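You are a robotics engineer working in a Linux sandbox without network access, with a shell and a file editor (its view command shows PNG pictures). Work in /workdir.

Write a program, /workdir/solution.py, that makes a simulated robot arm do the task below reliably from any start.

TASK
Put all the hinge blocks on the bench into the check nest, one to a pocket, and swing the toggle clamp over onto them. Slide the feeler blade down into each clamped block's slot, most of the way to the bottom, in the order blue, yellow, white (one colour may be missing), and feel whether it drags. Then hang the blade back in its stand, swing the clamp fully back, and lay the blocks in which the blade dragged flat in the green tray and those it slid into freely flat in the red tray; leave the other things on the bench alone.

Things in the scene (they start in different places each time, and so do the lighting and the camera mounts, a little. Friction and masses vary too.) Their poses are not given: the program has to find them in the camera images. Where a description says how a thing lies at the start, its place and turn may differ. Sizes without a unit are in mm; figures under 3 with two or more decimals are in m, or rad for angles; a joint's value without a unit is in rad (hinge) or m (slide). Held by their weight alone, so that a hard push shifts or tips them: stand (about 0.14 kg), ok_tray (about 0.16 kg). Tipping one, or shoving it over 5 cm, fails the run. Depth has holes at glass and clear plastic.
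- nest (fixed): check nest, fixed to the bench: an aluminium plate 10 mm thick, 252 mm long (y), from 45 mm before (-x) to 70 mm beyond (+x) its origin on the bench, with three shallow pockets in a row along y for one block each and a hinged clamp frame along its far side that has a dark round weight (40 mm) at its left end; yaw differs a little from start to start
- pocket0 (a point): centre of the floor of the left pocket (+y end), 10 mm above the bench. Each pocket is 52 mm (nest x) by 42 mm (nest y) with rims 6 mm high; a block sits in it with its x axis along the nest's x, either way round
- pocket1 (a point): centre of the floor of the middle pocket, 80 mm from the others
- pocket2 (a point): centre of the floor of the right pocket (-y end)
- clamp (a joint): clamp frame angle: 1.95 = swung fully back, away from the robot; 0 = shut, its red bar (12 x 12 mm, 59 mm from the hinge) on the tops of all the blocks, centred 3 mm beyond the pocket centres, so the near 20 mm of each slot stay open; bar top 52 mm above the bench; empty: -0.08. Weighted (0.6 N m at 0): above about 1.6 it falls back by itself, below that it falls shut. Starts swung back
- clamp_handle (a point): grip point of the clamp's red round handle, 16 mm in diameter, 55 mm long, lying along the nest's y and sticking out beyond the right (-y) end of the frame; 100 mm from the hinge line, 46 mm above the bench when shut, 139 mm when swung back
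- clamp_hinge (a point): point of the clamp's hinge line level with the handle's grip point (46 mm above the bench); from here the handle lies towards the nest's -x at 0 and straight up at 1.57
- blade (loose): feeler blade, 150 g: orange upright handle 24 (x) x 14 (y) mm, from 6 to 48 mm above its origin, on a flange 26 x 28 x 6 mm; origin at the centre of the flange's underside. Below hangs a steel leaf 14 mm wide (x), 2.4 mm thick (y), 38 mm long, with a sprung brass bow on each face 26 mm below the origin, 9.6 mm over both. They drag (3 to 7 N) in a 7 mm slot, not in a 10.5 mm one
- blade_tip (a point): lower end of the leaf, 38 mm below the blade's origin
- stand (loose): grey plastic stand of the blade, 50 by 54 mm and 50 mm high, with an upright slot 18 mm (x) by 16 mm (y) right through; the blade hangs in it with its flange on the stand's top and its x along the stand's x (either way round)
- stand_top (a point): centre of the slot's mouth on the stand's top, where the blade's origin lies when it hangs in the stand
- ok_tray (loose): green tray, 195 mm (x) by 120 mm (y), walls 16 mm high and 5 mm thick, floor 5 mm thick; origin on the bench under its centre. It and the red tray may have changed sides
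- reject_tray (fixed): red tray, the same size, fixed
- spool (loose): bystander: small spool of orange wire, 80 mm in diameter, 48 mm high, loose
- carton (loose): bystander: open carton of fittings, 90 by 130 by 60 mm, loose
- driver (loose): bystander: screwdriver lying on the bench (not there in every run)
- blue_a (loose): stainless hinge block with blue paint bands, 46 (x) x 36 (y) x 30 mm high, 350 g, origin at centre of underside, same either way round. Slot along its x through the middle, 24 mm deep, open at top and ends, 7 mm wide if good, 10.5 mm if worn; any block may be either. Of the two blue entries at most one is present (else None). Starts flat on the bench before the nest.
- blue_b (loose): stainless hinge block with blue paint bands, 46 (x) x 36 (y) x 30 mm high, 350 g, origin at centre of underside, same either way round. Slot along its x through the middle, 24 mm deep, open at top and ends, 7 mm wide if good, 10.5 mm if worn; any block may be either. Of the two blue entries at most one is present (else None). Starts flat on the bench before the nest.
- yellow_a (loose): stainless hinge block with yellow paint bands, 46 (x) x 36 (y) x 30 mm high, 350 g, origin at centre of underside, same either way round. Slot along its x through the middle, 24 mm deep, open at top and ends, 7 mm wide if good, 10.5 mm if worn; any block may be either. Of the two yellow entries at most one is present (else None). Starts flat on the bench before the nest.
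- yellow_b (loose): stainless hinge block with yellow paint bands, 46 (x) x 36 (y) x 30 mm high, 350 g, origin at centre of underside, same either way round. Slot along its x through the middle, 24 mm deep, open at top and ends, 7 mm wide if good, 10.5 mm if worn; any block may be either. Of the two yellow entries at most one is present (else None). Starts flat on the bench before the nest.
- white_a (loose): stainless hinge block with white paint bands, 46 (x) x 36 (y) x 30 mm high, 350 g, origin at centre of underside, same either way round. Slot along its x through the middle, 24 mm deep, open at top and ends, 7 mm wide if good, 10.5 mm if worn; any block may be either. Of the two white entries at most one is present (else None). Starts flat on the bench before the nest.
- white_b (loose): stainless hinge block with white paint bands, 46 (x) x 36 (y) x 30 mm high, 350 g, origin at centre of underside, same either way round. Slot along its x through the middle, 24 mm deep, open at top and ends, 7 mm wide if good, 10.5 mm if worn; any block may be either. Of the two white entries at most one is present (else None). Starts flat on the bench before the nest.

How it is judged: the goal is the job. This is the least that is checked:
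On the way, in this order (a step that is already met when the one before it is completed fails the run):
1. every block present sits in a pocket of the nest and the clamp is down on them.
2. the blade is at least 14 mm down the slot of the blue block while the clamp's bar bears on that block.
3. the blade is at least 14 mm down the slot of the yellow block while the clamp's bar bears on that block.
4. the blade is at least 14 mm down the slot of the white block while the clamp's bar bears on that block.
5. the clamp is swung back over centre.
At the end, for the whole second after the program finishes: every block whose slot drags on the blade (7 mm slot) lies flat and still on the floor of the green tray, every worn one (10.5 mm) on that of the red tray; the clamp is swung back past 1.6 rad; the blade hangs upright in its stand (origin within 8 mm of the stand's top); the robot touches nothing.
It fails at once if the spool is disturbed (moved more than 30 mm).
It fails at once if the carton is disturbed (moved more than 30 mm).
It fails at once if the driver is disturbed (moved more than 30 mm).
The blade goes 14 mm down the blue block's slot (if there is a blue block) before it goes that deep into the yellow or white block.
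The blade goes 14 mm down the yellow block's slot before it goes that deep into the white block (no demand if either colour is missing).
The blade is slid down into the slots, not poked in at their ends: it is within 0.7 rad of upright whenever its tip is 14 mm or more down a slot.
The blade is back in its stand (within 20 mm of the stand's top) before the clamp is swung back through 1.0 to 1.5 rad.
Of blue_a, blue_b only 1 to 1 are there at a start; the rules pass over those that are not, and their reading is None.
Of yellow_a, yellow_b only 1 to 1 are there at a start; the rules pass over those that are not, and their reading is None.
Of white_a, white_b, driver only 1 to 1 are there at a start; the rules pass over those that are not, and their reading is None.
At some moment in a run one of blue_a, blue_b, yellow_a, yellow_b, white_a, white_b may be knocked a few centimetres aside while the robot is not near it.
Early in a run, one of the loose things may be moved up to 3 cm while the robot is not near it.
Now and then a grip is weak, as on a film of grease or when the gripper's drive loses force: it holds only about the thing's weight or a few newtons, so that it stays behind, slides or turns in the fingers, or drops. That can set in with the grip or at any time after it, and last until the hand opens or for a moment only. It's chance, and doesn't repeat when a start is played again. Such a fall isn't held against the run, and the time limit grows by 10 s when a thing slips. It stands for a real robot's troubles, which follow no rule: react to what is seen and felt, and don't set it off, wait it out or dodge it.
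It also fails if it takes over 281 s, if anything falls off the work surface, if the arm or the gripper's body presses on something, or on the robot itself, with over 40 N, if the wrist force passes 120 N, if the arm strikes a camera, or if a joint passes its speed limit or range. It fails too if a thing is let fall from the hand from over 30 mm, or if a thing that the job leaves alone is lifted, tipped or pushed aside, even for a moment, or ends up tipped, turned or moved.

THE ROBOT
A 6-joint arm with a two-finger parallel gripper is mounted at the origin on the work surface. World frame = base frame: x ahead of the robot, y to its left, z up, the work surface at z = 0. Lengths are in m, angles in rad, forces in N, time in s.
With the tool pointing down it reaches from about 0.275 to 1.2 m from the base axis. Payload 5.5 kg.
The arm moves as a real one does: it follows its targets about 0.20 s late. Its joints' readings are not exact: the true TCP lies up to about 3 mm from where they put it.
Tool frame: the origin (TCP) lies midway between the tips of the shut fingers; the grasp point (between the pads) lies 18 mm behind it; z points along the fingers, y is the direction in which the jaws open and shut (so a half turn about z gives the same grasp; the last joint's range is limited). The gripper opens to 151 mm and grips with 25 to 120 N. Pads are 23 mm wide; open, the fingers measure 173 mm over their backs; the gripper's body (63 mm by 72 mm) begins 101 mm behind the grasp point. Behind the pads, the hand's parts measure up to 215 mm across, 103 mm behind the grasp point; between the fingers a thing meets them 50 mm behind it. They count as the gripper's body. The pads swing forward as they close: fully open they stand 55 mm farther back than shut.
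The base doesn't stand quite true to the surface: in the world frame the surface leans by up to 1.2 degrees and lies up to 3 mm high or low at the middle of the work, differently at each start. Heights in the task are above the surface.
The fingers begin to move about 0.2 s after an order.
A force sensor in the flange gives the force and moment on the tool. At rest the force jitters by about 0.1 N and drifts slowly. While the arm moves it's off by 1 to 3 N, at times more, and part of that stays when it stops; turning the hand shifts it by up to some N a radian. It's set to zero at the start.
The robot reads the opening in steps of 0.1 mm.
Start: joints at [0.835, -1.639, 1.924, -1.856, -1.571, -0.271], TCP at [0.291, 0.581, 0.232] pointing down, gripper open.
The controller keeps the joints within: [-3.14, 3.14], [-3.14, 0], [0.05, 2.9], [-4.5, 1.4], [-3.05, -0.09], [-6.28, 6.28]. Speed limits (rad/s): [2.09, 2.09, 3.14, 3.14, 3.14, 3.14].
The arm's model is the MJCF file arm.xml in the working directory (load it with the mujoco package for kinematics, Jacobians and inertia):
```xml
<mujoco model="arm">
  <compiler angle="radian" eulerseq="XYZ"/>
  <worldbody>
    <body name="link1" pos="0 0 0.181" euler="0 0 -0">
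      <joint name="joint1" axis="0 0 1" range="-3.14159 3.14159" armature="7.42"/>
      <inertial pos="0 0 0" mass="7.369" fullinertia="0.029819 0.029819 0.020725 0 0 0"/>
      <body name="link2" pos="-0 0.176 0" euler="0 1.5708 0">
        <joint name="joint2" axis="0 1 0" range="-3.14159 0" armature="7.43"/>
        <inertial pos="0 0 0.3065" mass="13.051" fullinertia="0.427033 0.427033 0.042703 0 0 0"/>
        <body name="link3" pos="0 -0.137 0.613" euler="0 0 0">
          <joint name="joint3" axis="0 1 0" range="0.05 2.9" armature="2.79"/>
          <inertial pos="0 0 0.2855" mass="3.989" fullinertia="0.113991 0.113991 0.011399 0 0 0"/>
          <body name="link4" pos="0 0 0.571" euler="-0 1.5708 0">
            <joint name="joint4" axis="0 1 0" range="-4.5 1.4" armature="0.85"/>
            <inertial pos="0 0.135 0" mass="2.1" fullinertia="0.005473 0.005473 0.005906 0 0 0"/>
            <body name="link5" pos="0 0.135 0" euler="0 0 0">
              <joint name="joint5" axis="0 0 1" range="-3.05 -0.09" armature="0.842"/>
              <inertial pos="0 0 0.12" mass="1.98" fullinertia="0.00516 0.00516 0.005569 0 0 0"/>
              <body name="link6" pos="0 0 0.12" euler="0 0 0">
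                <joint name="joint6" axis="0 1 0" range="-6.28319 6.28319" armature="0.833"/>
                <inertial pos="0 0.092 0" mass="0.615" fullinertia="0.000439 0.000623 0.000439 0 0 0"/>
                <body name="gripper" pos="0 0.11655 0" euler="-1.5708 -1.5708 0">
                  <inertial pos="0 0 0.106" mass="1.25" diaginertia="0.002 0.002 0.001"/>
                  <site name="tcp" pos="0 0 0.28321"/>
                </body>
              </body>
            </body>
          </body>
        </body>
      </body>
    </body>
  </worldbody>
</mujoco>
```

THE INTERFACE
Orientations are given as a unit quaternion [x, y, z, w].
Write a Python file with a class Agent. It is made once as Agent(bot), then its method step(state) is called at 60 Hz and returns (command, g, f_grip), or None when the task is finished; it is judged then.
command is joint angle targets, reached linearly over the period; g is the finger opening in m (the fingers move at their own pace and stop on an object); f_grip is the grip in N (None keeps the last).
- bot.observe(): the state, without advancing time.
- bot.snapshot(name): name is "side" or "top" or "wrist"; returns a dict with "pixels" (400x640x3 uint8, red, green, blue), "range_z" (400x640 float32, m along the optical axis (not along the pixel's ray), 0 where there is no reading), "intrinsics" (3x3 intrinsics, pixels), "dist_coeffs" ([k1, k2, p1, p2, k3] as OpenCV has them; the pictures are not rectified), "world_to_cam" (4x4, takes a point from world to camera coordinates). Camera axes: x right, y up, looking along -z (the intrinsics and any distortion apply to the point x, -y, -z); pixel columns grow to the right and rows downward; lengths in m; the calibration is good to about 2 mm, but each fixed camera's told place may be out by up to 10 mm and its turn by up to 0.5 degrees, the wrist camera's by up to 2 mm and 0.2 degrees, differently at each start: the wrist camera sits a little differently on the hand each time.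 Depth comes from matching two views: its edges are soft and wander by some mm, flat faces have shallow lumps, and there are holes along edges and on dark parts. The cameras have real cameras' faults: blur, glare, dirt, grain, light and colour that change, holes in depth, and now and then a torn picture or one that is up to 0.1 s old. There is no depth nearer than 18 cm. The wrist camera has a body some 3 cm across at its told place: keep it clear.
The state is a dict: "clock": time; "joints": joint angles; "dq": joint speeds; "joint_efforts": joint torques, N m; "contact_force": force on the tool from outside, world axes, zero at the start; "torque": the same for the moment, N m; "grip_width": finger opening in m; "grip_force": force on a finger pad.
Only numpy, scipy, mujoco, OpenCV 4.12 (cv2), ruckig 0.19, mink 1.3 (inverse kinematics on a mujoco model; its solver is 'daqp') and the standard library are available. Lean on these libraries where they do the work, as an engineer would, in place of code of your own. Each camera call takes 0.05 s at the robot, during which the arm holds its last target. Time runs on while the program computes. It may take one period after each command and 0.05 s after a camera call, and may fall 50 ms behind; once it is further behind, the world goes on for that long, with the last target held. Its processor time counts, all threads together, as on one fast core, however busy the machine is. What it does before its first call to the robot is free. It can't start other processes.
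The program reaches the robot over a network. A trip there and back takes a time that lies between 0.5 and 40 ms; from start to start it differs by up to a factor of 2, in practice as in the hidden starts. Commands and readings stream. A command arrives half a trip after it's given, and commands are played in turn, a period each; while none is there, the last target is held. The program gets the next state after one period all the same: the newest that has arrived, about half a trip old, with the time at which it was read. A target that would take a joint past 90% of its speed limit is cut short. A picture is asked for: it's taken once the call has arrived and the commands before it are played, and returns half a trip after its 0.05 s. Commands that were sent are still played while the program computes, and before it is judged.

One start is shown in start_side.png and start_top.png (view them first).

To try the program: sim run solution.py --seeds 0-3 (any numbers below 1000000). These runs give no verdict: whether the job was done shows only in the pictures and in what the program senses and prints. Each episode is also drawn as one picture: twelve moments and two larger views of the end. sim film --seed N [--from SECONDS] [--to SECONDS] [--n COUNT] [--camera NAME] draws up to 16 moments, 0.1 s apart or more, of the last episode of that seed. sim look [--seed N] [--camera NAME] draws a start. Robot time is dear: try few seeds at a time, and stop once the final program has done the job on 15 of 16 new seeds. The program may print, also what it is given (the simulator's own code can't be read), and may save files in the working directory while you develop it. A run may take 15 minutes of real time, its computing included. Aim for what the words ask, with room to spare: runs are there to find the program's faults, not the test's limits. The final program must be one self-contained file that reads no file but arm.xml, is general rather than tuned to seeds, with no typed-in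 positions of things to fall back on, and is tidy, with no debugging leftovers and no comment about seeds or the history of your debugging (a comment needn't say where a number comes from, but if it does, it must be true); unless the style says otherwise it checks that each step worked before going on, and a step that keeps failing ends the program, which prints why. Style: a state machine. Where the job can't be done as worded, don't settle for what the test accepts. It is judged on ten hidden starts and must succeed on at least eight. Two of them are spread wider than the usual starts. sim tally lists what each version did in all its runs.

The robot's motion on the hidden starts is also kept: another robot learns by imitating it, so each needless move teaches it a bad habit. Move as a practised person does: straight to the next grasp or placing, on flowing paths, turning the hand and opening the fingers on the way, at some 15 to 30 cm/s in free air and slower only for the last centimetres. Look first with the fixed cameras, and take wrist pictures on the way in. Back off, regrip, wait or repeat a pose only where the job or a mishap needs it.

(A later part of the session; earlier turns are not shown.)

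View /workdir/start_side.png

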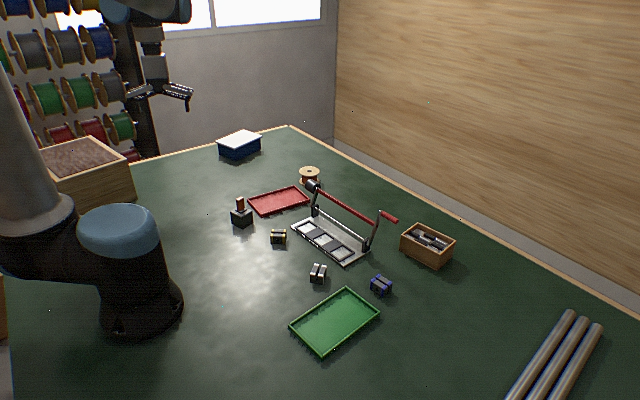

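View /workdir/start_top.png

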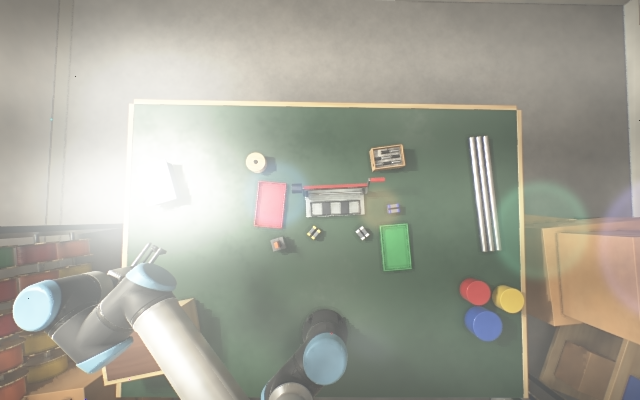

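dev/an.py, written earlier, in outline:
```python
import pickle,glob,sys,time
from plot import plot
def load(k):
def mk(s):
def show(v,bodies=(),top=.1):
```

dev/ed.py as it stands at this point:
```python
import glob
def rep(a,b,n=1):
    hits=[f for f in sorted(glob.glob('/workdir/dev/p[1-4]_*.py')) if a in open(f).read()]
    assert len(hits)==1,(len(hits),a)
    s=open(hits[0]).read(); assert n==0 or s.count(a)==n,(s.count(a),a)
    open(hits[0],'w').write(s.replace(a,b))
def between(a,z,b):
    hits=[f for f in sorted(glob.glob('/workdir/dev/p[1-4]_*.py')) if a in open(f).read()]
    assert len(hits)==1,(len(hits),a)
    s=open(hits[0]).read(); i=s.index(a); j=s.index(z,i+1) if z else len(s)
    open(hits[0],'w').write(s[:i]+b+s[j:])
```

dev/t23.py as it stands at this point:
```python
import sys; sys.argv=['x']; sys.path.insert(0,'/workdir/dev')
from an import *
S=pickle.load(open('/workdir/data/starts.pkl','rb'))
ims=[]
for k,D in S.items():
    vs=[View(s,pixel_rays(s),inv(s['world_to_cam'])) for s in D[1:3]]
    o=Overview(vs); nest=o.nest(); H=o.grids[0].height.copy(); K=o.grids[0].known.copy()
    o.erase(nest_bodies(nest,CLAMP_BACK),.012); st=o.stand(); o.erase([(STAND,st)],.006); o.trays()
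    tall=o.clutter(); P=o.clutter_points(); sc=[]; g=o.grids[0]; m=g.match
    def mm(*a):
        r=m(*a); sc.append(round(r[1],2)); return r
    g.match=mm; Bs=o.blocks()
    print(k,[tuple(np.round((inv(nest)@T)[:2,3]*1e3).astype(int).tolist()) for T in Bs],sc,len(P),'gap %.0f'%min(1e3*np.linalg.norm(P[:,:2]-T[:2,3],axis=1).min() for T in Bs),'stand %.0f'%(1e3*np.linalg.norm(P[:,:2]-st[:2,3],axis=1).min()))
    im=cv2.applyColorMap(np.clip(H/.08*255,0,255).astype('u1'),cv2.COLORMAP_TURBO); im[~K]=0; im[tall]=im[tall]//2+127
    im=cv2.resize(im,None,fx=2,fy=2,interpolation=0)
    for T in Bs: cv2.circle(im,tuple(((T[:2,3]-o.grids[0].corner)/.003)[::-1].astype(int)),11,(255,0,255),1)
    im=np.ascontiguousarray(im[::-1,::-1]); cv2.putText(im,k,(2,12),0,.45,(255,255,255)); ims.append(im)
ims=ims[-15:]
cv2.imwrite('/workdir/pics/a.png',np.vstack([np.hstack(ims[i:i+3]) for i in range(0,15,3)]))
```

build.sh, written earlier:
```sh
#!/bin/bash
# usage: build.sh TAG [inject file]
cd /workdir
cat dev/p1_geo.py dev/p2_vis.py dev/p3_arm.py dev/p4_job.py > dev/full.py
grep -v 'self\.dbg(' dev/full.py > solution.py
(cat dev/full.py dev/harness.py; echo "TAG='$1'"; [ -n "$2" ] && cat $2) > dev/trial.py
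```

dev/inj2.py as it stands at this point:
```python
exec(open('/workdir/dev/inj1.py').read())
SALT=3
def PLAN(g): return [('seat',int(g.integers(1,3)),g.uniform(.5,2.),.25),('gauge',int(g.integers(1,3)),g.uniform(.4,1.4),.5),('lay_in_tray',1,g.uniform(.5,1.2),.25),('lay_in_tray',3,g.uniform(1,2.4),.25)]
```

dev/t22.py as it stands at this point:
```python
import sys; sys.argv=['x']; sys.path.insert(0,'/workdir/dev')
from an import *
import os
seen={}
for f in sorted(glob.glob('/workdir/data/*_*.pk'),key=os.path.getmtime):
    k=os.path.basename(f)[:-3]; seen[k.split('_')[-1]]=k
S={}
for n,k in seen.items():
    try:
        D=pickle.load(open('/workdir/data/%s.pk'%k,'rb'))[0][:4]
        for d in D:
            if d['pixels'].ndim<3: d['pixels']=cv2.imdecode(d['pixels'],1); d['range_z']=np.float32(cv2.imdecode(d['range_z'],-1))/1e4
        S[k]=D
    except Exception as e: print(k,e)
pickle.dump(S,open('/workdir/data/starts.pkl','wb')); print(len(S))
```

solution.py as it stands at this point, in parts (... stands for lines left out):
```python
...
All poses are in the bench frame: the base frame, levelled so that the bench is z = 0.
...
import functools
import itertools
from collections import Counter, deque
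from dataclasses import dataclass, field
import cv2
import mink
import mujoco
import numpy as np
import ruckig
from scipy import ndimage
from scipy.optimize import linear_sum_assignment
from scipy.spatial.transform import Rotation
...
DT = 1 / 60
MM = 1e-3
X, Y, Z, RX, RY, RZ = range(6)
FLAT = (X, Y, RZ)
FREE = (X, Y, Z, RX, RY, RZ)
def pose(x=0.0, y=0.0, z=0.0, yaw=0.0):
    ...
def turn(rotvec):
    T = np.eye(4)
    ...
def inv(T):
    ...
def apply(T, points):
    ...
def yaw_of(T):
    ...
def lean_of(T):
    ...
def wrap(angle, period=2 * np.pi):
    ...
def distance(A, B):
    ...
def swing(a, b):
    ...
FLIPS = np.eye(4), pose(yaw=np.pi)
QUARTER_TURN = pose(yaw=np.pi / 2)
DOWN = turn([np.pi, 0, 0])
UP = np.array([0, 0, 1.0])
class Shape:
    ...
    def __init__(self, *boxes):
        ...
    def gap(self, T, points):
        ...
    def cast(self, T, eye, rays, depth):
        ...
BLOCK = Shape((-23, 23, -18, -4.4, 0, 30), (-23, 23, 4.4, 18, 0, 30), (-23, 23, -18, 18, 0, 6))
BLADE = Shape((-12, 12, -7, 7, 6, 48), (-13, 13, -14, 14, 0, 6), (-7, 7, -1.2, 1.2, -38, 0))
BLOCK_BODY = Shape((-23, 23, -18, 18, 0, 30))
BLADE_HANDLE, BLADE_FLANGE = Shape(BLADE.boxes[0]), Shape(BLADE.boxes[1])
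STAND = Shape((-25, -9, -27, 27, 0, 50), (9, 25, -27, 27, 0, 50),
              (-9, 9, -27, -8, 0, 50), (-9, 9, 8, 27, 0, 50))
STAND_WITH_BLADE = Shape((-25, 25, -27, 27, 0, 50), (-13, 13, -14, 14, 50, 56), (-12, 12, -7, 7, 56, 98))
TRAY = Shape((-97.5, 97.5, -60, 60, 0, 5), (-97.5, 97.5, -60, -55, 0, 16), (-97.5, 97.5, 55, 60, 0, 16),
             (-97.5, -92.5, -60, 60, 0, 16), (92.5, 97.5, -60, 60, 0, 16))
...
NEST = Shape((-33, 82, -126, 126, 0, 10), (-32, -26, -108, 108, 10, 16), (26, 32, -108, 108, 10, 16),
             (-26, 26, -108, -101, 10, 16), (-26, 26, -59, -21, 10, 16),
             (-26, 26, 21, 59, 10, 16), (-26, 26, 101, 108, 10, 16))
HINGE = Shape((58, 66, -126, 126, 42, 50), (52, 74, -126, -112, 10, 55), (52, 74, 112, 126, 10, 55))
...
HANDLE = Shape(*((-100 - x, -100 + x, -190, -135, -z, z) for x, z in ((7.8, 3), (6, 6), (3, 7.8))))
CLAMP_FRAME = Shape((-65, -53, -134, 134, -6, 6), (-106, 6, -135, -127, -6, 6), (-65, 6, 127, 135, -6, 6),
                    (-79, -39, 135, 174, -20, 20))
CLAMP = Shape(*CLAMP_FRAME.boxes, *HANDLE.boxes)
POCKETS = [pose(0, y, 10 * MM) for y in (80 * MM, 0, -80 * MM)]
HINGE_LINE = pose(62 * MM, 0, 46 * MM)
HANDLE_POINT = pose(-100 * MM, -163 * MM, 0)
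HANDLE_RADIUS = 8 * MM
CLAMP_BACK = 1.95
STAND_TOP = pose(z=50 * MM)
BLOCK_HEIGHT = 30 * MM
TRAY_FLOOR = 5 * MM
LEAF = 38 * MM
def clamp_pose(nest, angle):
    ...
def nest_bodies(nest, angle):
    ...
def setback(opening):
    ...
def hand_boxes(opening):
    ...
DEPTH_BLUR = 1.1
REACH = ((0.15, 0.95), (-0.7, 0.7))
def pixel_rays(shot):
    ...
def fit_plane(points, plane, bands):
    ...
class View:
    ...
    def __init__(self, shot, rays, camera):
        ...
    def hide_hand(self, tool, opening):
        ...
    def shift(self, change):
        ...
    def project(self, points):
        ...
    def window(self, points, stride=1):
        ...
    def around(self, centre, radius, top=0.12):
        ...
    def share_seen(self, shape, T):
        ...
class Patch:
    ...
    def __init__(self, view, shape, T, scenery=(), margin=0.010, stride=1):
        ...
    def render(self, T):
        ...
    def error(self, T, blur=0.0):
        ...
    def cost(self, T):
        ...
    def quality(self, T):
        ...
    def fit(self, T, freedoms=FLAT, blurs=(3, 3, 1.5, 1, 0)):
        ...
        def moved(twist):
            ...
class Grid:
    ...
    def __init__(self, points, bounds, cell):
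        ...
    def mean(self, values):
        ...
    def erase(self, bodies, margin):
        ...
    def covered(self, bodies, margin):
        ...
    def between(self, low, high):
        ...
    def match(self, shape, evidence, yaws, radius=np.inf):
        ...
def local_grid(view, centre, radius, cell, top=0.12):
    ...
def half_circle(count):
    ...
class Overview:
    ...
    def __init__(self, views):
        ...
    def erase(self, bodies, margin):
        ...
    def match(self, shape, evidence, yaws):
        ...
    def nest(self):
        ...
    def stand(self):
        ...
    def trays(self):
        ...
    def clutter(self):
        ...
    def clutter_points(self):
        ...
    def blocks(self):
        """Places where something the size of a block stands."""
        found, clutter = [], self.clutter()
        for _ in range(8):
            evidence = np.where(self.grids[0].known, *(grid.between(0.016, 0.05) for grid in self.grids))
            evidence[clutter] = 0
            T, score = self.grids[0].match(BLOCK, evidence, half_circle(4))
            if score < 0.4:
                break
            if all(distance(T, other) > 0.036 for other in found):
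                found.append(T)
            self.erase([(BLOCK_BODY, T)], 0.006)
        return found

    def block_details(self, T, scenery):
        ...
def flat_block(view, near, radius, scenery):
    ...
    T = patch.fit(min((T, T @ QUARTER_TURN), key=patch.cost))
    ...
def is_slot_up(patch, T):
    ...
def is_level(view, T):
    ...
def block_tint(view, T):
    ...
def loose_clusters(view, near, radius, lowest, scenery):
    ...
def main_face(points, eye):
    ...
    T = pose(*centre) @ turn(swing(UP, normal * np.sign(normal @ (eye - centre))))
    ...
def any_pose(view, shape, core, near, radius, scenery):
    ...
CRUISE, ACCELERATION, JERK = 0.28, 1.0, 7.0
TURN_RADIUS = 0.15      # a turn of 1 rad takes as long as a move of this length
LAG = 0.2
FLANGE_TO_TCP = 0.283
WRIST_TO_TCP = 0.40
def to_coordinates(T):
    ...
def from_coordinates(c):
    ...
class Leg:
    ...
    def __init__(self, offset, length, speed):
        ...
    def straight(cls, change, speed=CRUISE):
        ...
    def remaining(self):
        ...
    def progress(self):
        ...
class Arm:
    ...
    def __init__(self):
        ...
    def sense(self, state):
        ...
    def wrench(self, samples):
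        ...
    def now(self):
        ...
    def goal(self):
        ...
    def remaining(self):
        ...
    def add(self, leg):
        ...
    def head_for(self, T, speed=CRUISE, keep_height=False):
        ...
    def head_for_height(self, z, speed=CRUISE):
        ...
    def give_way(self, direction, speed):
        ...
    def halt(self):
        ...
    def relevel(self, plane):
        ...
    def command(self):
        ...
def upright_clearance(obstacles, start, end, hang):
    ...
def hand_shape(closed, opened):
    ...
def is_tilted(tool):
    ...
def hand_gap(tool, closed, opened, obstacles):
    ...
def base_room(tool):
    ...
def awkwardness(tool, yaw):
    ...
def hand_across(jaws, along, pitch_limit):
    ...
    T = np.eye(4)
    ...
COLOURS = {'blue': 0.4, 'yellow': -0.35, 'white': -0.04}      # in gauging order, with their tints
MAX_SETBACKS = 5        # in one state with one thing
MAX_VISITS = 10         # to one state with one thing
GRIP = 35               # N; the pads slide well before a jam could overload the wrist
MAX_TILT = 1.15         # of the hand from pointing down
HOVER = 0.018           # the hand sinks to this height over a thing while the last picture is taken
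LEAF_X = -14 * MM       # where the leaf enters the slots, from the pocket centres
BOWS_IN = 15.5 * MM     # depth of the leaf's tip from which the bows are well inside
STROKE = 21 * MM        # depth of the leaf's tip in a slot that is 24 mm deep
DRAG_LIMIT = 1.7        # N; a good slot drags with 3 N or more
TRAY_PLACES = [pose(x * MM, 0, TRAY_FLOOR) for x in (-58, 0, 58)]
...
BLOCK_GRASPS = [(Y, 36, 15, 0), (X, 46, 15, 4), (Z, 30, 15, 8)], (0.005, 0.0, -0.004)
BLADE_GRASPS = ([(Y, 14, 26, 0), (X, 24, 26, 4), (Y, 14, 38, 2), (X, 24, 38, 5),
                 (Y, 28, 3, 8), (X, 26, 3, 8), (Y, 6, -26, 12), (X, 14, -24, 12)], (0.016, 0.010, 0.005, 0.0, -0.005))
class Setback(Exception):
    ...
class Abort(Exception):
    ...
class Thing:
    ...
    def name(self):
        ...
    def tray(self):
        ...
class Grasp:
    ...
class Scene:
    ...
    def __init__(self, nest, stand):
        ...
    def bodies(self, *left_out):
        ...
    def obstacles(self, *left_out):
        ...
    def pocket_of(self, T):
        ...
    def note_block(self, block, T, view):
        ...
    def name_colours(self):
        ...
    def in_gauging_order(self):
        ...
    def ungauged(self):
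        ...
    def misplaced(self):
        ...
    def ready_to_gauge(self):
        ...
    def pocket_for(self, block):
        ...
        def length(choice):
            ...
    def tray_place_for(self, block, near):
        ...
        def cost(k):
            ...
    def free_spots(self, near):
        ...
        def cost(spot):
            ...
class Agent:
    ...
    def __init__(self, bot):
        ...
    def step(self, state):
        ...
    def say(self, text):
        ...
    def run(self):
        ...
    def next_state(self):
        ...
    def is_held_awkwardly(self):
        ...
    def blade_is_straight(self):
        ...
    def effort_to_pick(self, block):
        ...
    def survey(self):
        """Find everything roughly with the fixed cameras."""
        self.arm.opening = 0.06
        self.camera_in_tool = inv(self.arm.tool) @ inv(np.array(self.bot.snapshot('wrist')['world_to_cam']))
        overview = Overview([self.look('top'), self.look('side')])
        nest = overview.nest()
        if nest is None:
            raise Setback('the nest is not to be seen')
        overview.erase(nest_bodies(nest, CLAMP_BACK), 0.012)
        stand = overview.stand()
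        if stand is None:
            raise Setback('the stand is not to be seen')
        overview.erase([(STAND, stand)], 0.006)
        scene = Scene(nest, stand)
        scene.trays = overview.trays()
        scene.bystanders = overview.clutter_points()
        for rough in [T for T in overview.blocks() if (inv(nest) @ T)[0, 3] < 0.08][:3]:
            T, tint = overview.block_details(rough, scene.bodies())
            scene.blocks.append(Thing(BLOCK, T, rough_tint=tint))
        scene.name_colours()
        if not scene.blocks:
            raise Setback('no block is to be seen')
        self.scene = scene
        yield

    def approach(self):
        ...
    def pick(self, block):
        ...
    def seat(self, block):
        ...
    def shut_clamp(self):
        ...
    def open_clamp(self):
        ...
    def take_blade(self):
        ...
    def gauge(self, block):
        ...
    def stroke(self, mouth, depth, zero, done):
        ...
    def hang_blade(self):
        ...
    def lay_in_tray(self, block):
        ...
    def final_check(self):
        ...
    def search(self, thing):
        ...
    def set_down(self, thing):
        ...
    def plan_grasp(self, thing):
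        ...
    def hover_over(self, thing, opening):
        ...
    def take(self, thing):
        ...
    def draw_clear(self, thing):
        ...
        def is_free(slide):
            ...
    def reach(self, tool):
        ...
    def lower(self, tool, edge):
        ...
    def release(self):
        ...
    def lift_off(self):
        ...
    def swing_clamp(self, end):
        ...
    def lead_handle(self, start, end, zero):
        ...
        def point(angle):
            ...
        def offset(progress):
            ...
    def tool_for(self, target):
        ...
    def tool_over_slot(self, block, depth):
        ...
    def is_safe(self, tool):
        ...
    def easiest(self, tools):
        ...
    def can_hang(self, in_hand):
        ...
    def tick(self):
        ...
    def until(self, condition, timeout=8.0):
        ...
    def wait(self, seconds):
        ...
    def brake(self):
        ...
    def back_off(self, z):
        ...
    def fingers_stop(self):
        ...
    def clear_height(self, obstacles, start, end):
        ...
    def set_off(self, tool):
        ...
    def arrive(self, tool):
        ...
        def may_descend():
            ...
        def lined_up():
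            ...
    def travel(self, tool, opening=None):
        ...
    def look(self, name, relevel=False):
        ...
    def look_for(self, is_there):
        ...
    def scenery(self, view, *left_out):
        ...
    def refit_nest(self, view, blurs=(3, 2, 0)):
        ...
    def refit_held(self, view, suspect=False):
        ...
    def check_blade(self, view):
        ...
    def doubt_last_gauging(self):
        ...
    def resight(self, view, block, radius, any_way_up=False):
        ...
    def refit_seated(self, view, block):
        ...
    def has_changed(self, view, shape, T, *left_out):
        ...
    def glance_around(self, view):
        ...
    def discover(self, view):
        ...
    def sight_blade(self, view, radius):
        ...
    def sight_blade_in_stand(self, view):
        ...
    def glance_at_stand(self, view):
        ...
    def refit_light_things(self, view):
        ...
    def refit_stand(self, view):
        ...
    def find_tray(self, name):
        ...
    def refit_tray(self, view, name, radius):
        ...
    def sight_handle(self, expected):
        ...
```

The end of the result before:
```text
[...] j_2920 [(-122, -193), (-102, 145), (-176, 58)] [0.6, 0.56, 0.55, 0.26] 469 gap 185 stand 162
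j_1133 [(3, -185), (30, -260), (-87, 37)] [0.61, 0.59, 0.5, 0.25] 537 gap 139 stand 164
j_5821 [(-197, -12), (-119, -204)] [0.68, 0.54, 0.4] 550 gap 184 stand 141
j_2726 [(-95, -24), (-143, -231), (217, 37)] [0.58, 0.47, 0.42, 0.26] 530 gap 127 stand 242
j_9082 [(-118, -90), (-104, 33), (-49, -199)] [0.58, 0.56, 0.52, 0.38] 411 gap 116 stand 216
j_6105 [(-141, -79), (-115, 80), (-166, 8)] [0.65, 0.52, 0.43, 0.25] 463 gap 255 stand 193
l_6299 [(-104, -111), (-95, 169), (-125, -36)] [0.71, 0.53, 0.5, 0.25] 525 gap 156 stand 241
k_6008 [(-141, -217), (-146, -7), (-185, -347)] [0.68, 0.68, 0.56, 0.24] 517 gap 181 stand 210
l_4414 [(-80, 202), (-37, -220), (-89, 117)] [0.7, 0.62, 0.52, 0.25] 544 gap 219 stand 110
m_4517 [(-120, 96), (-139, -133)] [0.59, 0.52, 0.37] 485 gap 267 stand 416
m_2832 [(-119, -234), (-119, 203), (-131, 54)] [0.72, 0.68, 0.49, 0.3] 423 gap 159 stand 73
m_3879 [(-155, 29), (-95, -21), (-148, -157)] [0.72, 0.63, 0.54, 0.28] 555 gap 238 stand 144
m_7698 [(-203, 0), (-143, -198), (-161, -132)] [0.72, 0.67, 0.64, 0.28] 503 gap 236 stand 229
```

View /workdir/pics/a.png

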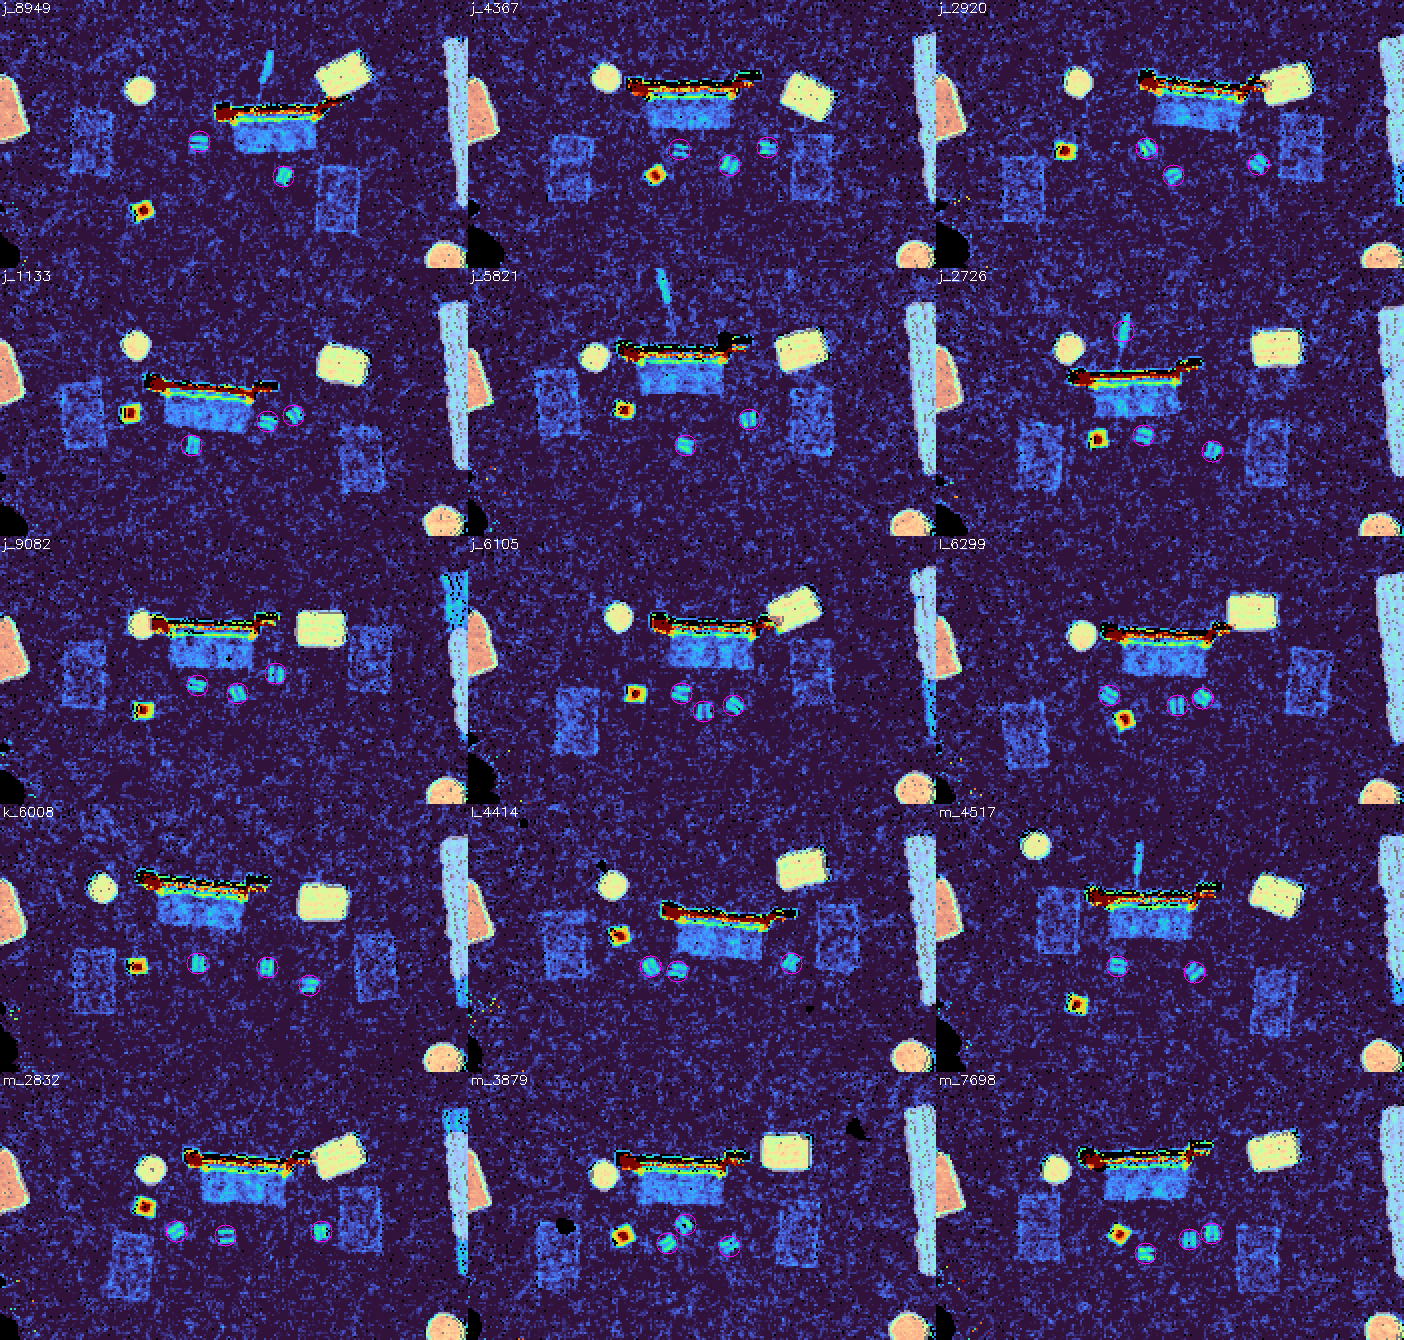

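```bash
cd /workdir; cat > dev/t24.py <<'EOF'
import sys; sys.argv=['x']; sys.path.insert(0,'/workdir/dev')
from an import *
import copy
S=pickle.load(open('/workdir/data/starts.pkl','rb'))
R={}
for k,D in S.items():
    vs=[View(s,pixel_rays(s),inv(s['world_to_cam'])) for s in D[1:3]]
    o=Overview(vs); nest=o.nest()
    o.erase(nest_bodies(nest,CLAMP_BACK),.012); st=o.stand(); o.erase([(STAND,st)],.006); o.trays()
    cl=o.clutter(); K=[g.known.copy() for g in o.grids]
    true=[T for T in o.blocks() if (inv(nest)@T)[0,3]<.08]
    for var in range(7):
        for g,kn in zip(o.grids,K): g.known=kn.copy()
        sc=[];fs=[]
        for _ in range(6):
            g=o.grids[0]
            lo=(.016,.016,.013,.016,.013,.016,.014)[var]
            ev=np.where(g.known,*(x.between(lo,.05) for x in o.grids))
            if var in(3,4): ev=cv2.medianBlur(np.float32(ev),3)
            if var in(5,6):
                h=cv2.medianBlur(np.float32(np.where(g.known,g.height,o.grids[1].height*o.grids[1].known)),3); ev=np.clip((h-lo)/.003,-1,1)*(h<.05)*(g.known|o.grids[1].known)
            ev[cl]=0
            T,s=g.match(BLOCK,ev,half_circle(4 if var==0 else 8))
            d=min(distance(T,t) for t in true)
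            if d<.02: sc.append(s)
            elif (inv(nest)@T)[0,3]<.08: fs.append((round(s,2),k,np.round((inv(nest)@T)[:2,3],2).tolist()))
            o.erase([(BLOCK_BODY,T)],.006)
        assert len(sc)==len(true),(k,var)
        R.setdefault(var,([],[]));R[var][0].extend(sc);R[var][1].extend(fs)
for v,(a,b) in R.items(): print(v,np.sort(a)[:5],np.median(a),sorted(b)[-3:])
EOF
OPENBLAS_NUM_THREADS=1 python dev/t24.py
```

```text
Traceback (most recent call last):
  File "/workdir/dev/t24.py", line 28, in <module>
    assert len(sc)==len(true),(k,var)
           ^^^^^^^^^^^^^^^^^^
AssertionError: ('c1_1799219683818', 0)
```

```bash
cd /workdir; sed -i 's/assert len(sc)==len(true),(k,var)/assert len(sc)>=len(true),(k,var); sc=sc[:len(true)]/' dev/t24.py; OPENBLAS_NUM_THREADS=1 python dev/t24.py
```

```text
0 [0.43 0.43 0.43 0.46 0.46] 0.600585438595931 [(0.3, 'm_2832', [-0.19, -0.66]), (0.31, 'c1_1799219691421', [-0.25, 0.08]), (0.37, 'c1_1799219691421', [0.05, 0.3])]
1 [0.43 0.43 0.46 0.46 0.49] 0.633314811967508 [(0.3, 'm_2832', [-0.19, -0.66]), (0.34, 'c1_1799219691421', [-0.26, 0.09]), (0.37, 'c1_1799219691421', [0.05, 0.3])]
2 [0.47 0.49 0.52 0.52 0.53] 0.6830357833647391 [(0.34, 'm_2832', [-0.18, -0.66]), (0.35, 'm_4517', [-0.2, -0.75]), (0.4, 'c1_1799219691421', [0.05, 0.3])]
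3 [0.3  0.37 0.4  0.42 0.43] 0.6881000434368909 [(0.37, 'c1_1799219691421', [-0.26, 0.09]), (0.38, 'm_2832', [-0.19, -0.66]), (0.41, 'c1_1799219691421', [0.05, 0.3])]
4 [0.39 0.47 0.51 0.58 0.61] 0.7491364661356812 [(0.39, 'k_6008', [-0.18, -0.81]), (0.39, 'm_2832', [-0.19, -0.66]), (0.43, 'c1_1799219691421', [0.05, 0.3])]
5 [0.3  0.37 0.4  0.41 0.43] 0.6832365346866354 [(0.35, 'c1_1799219691421', [-0.26, 0.09]), (0.36, 'm_2832', [-0.19, -0.66]), (0.4, 'c1_1799219691421', [0.05, 0.3])]
6 [0.36 0.45 0.5  0.52 0.54] 0.7344288509376571 [(0.35, 'k_6008', [-0.18, -0.81]), (0.37, 'm_2832', [-0.18, -0.66]), (0.41, 'c1_1799219691421', [0.05, 0.3])]
```

```bash
cd /workdir; cat > dev/t25.py <<'EOF'
import sys; sys.argv=['x']; sys.path.insert(0,'/workdir/dev')
from an import *
S=pickle.load(open('/workdir/data/starts.pkl','rb'))
A=[];B=[]
for k,D in S.items():
    vs=[View(s,pixel_rays(s),inv(s['world_to_cam'])) for s in D[1:3]]
    o=Overview(vs); nest=o.nest()
    o.erase(nest_bodies(nest,CLAMP_BACK),.012); st=o.stand(); o.erase([(STAND,st)],.006); sc=Scene(nest,st); sc.trays=o.trays()
    cl=o.clutter(); K=[g.known.copy() for g in o.grids]
    true=[T for T in o.blocks() if (inv(nest)@T)[0,3]<.08]
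    for g,kn in zip(o.grids,K): g.known=kn.copy()
    found=[]
    for _ in range(7):
        g=o.grids[0]
        ev=np.where(g.known,*(x.between(.013,.05) for x in o.grids)); ev[cl]=0
        T,s=g.match(BLOCK,ev,half_circle(8)); o.erase([(BLOCK_BODY,T)],.006)
        if any(distance(T,f)<.036 for f in found) or (inv(nest)@T)[0,3]>.08: continue
        found.append(T)
        d=min(distance(T,t) for t in true)
        h=vs[0].around(T[:3,3],.016)[0][:,2]
        top,side=(Patch(v,BLOCK,T,sc.bodies(),margin=.03) for v in vs)
        T1=top.fit(T,(X,Y),(2,2,1)); T2=side.fit(T1,(X,Y),(3,2,2,1))
        (A if d<.02 else B).append((s,len(h),np.percentile(h,70)*1e3 if len(h) else 0,top.quality(T1),side.quality(T2),*(inv(nest)@T)[:2,3]))
A=np.array(A);B=np.array(B)
print(np.sort(A,0)[:6]);print(np.sort(A,0)[-2:]);print();print(np.sort(B,0)[-8:]); print(B[np.argsort(-B[:,0])][:12]); print(A[np.argsort(A[:,0])][:6])
EOF
OPENBLAS_NUM_THREADS=1 python dev/t25.py
```

```text
[[ 0.47 29.   20.21  0.09 -0.47 -0.2  -0.43]
 [ 0.49 33.   20.39  0.2   0.04 -0.2  -0.4 ]
 [ 0.52 34.   21.36  0.21  0.1  -0.19 -0.35]
 [ 0.52 40.   22.56  0.22  0.2  -0.18 -0.3 ]
 [ 0.53 41.   23.25  0.23  0.24 -0.18 -0.28]
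 [ 0.56 41.   23.4   0.23  0.26 -0.18 -0.26]]
[[  0.8   90.    31.6    0.62   0.87   0.03   0.2 ]
 [  0.8  103.    31.82   0.65   0.87   0.04   0.22]]

[[  0.32  99.    47.93   0.41   0.26   0.02   0.39]
 [  0.32 104.    50.32   0.44   0.4    0.04   0.56]
 [  0.33 105.    51.61   0.44   0.43   0.05   0.56]
 [  0.33 107.    58.09   0.45   0.45   0.05   0.61]
 [  0.34 112.    59.46   0.45   0.46   0.06   0.64]
 [  0.34 117.    65.95   0.46   0.46   0.07   0.67]
 [  0.35 119.    66.75   0.46   0.54   0.07   0.73]
 [  0.4  127.    68.03   0.5    0.75   0.08   0.73]]
[[  0.4  117.    42.63   0.5    0.     0.05   0.3 ]
 [  0.35  66.    22.06   0.46   0.    -0.2   -0.75]
 [  0.34  61.    24.15   0.45   0.    -0.18  -0.66]
 [  0.34   3.     1.07  -1.35   0.    -0.26   0.09]
 [  0.33  67.    59.46   0.28   0.24   0.02   0.64]
 [  0.33  65.    22.35   0.41   0.    -0.19  -0.83]
 [  0.32  57.    20.45   0.38   0.    -0.18  -0.81]
 [  0.32  27.    17.3   -0.38  -6.14  -0.18   0.31]
 [  0.32 112.    40.15   0.39   0.05   0.06   0.39]
 [  0.31  61.    20.8    0.44   0.    -0.24  -0.66]
 [  0.31 119.    42.79   0.45   0.01   0.07   0.35]
 [  0.31  59.    23.18   0.41   0.    -0.23  -0.67]]
[[ 0.47 41.   20.21  0.3   0.58 -0.1   0.03]
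 [ 0.49 56.   20.39  0.25  0.46 -0.17  0.01]
 [ 0.52 56.   26.1   0.31  0.65 -0.13  0.05]
 [ 0.52 90.   28.22  0.54  0.38 -0.1  -0.1 ]
 [ 0.53 43.   25.09  0.09  0.38 -0.04 -0.23]
 [ 0.56 33.   30.82  0.32  0.58 -0.14  0.15]]
```

```bash
cd /workdir/dev; python - <<'EOF'
from ed import *
rep("grid.between(0.016, 0.05) for grid in self.grids","grid.between(0.013, 0.04) for grid in self.grids")
rep("""match(BLOCK, evidence, half_circle(4))
            if score < 0.4:""","""match(BLOCK, evidence, half_circle(8))
            if score < 0.37:""")
rep("""        for rough in [T for T in overview.blocks() if (inv(nest) @ T)[0, 3] < 0.08][:3]:
""","""        before_nest = [T for T in overview.blocks() if (inv(nest) @ T)[0, 3] < 0.1 and distance(nest, T) < 0.62]
        for rough in before_nest[:3]:
""")
EOF
cd ..; dev/build.sh n dev/inj2.py; export OPENBLAS_NUM_THREADS=1; python dev/t23.py;  python dev/an.py m_4517 s 22 24 26 27
```

View /workdir/pics/a.png

```text
c1_1799219683818 [(-89, -70), (-140, -208), (-35, -230)] [0.64, 0.59, 0.56, 0.35] 383 gap 156 stand 455
c1_1799219687461 [(-135, 44), (-100, -44), (-23, 178)] [0.7, 0.66, 0.57, 0.32] 400 gap 192 stand 315
c1_1799219690505 [(-104, 13), (-151, 95), (-99, -101)] [0.69, 0.66, 0.52, 0.28] 379 gap 273 stand 361
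c1_1799219691421 [(-128, -222), (-173, -81), (-114, -30), (48, 303)] [0.66, 0.58, 0.57, 0.4, 0.34] 429 gap 10 stand 230
c1_1799219752233 [(-101, -88), (-88, 72)] [0.7, 0.66, 0.34] 406 gap 232 stand 244
c_2900 [(-161, 94), (-109, 10), (-105, -95)] [0.72, 0.6, 0.59, 0.25] 536 gap 279 stand 132
b_5850 [(-118, -36), (-180, -92), (-137, -232)] [0.71, 0.69, 0.65, 0.27] 539 gap 140 stand 217
c_9068 [(-91, -92), (-92, 69), (226, 33)] [0.72, 0.64, 0.53, 0.35] 518 gap 152 stand 240
c_2808 [(-95, -74), (-145, -208), (-39, -226)] [0.71, 0.71, 0.53, 0.3] 457 gap 161 stand 265
e_9957 [(-165, -10), (-83, -252), (229, -42), (140, -617), (211, -618)] [0.76, 0.74, 0.45, 0.37, 0.38, 0.37] 418 gap 41 stand 220
d_8879 [(-122, -185), (-141, 45), (239, -48)] [0.69, 0.67, 0.47, 0.36] 514 gap 196 stand 207
d_7780 [(-134, 45), (-100, -45), (-23, 177)] [0.78, 0.75, 0.57, 0.25] 531 gap 181 stand 300
d_4590 [(-134, -430), (-39, -257), (-91, 6)] [0.79, 0.76, 0.75, 0.26] 497 gap 220 stand 292
g_3169 [(-139, 66), (-89, 173), (237, 29), (181, 37)] [0.77, 0.74, 0.52, 0.4, 0.25] 521 gap 211 stand 148
f_1826 [(-131, 125), (-107, -174), (253, -4), (201, 20)] [0.75, 0.7, 0.47, 0.4, 0.26] 501 gap 176 stand 309
e_7331 [(-107, 134), (-181, -127), (-120, 42)] [0.79, 0.75, 0.65, 0.33] 510 gap 221 stand 263
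g_6273 [(-38, -295), (-37, -192), (42, -213)] [0.78, 0.72, 0.64, 0.26] 521 gap 265 stand 283
h_7654 [(-145, -217), (-126, 73), (-137, 152)] [0.71, 0.57, 0.56, 0.26] 526 gap 273 stand 203
g_4902 [(-171, -399), (-103, -116), (-106, -222)] [0.8, 0.71, 0.65, 0.24] 533 gap 244 stand 278
k_335 [(-190, -205), (-47, -279), (-139, -108)] [0.78, 0.76, 0.63, 0.33] 501 gap 131 stand 309
h_4709 [(-93, -122), (-180, -68), (233, -40), (179, -35)] [0.67, 0.64, 0.47, 0.37, 0.31] 535 gap 167 stand 163
h_785 [(-122, -131), (-100, 80), (-10, -189)] [0.76, 0.61, 0.57, 0.28] 483 gap 124 stand 119
j_8949 [(-109, -17), (14, 224), (219, 5)] [0.74, 0.6, 0.42, 0.28] 500 gap 144 stand 323
j_4367 [(-148, -119), (-95, -234), (-101, 30)] [0.73, 0.65, 0.47, 0.26] 505 gap 136 stand 280
j_2920 [(-118, -197), (-98, 141), (-175, 54)] [0.67, 0.66, 0.66, 0.27] 469 gap 180 stand 162
j_1133 [(0, -186), (34, -264), (-88, 32)] [0.71, 0.69, 0.58, 0.27] 537 gap 133 stand 164
j_5821 [(-196, -11), (-117, -200), (294, 58)] [0.79, 0.63, 0.46, 0.37] 550 gap 185 stand 141
j_2726 [(-94, -27), (-139, -229), (210, 36)] [0.71, 0.67, 0.43, 0.29] 530 gap 126 stand 242
j_9082 [(-118, -90), (-102, 35), (-49, -199), (180, -712), (272, -679)] [0.74, 0.64, 0.56, 0.38, 0.37, 0.24] 411 gap 59 stand 216
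j_6105 [(-140, -82), (-113, 79), (-166, 8)] [0.69, 0.65, 0.49, 0.29] 463 gap 254 stand 193
l_6299 [(-104, -111), (-93, 170), (-125, -36)] [0.75, 0.65, 0.59, 0.25] 525 gap 155 stand 241
k_6008 [(-139, -214), (-146, -7), (-183, -351)] [0.76, 0.73, 0.68, 0.32] 517 gap 181 stand 210
l_4414 [(-33, -219), (-80, 202), (-83, 113)] [0.8, 0.75, 0.65, 0.27] 544 gap 214 stand 110
m_4517 [(-123, 94), (-139, -133), (184, 36)] [0.65, 0.61, 0.42, 0.35] 485 gap 266 stand 416
m_2832 [(-121, -232), (-119, 204), (-131, 54)] [0.76, 0.75, 0.52, 0.34] 423 gap 160 stand 73
m_3879 [(-155, 26), (-95, -21), (-148, -159)] [0.79, 0.69, 0.63, 0.3] 555 gap 241 stand 144
m_7698 [(-203, 0), (-161, -132), (-143, -198)] [0.74, 0.71, 0.68, 0.27] 503 gap 236 stand 229
```

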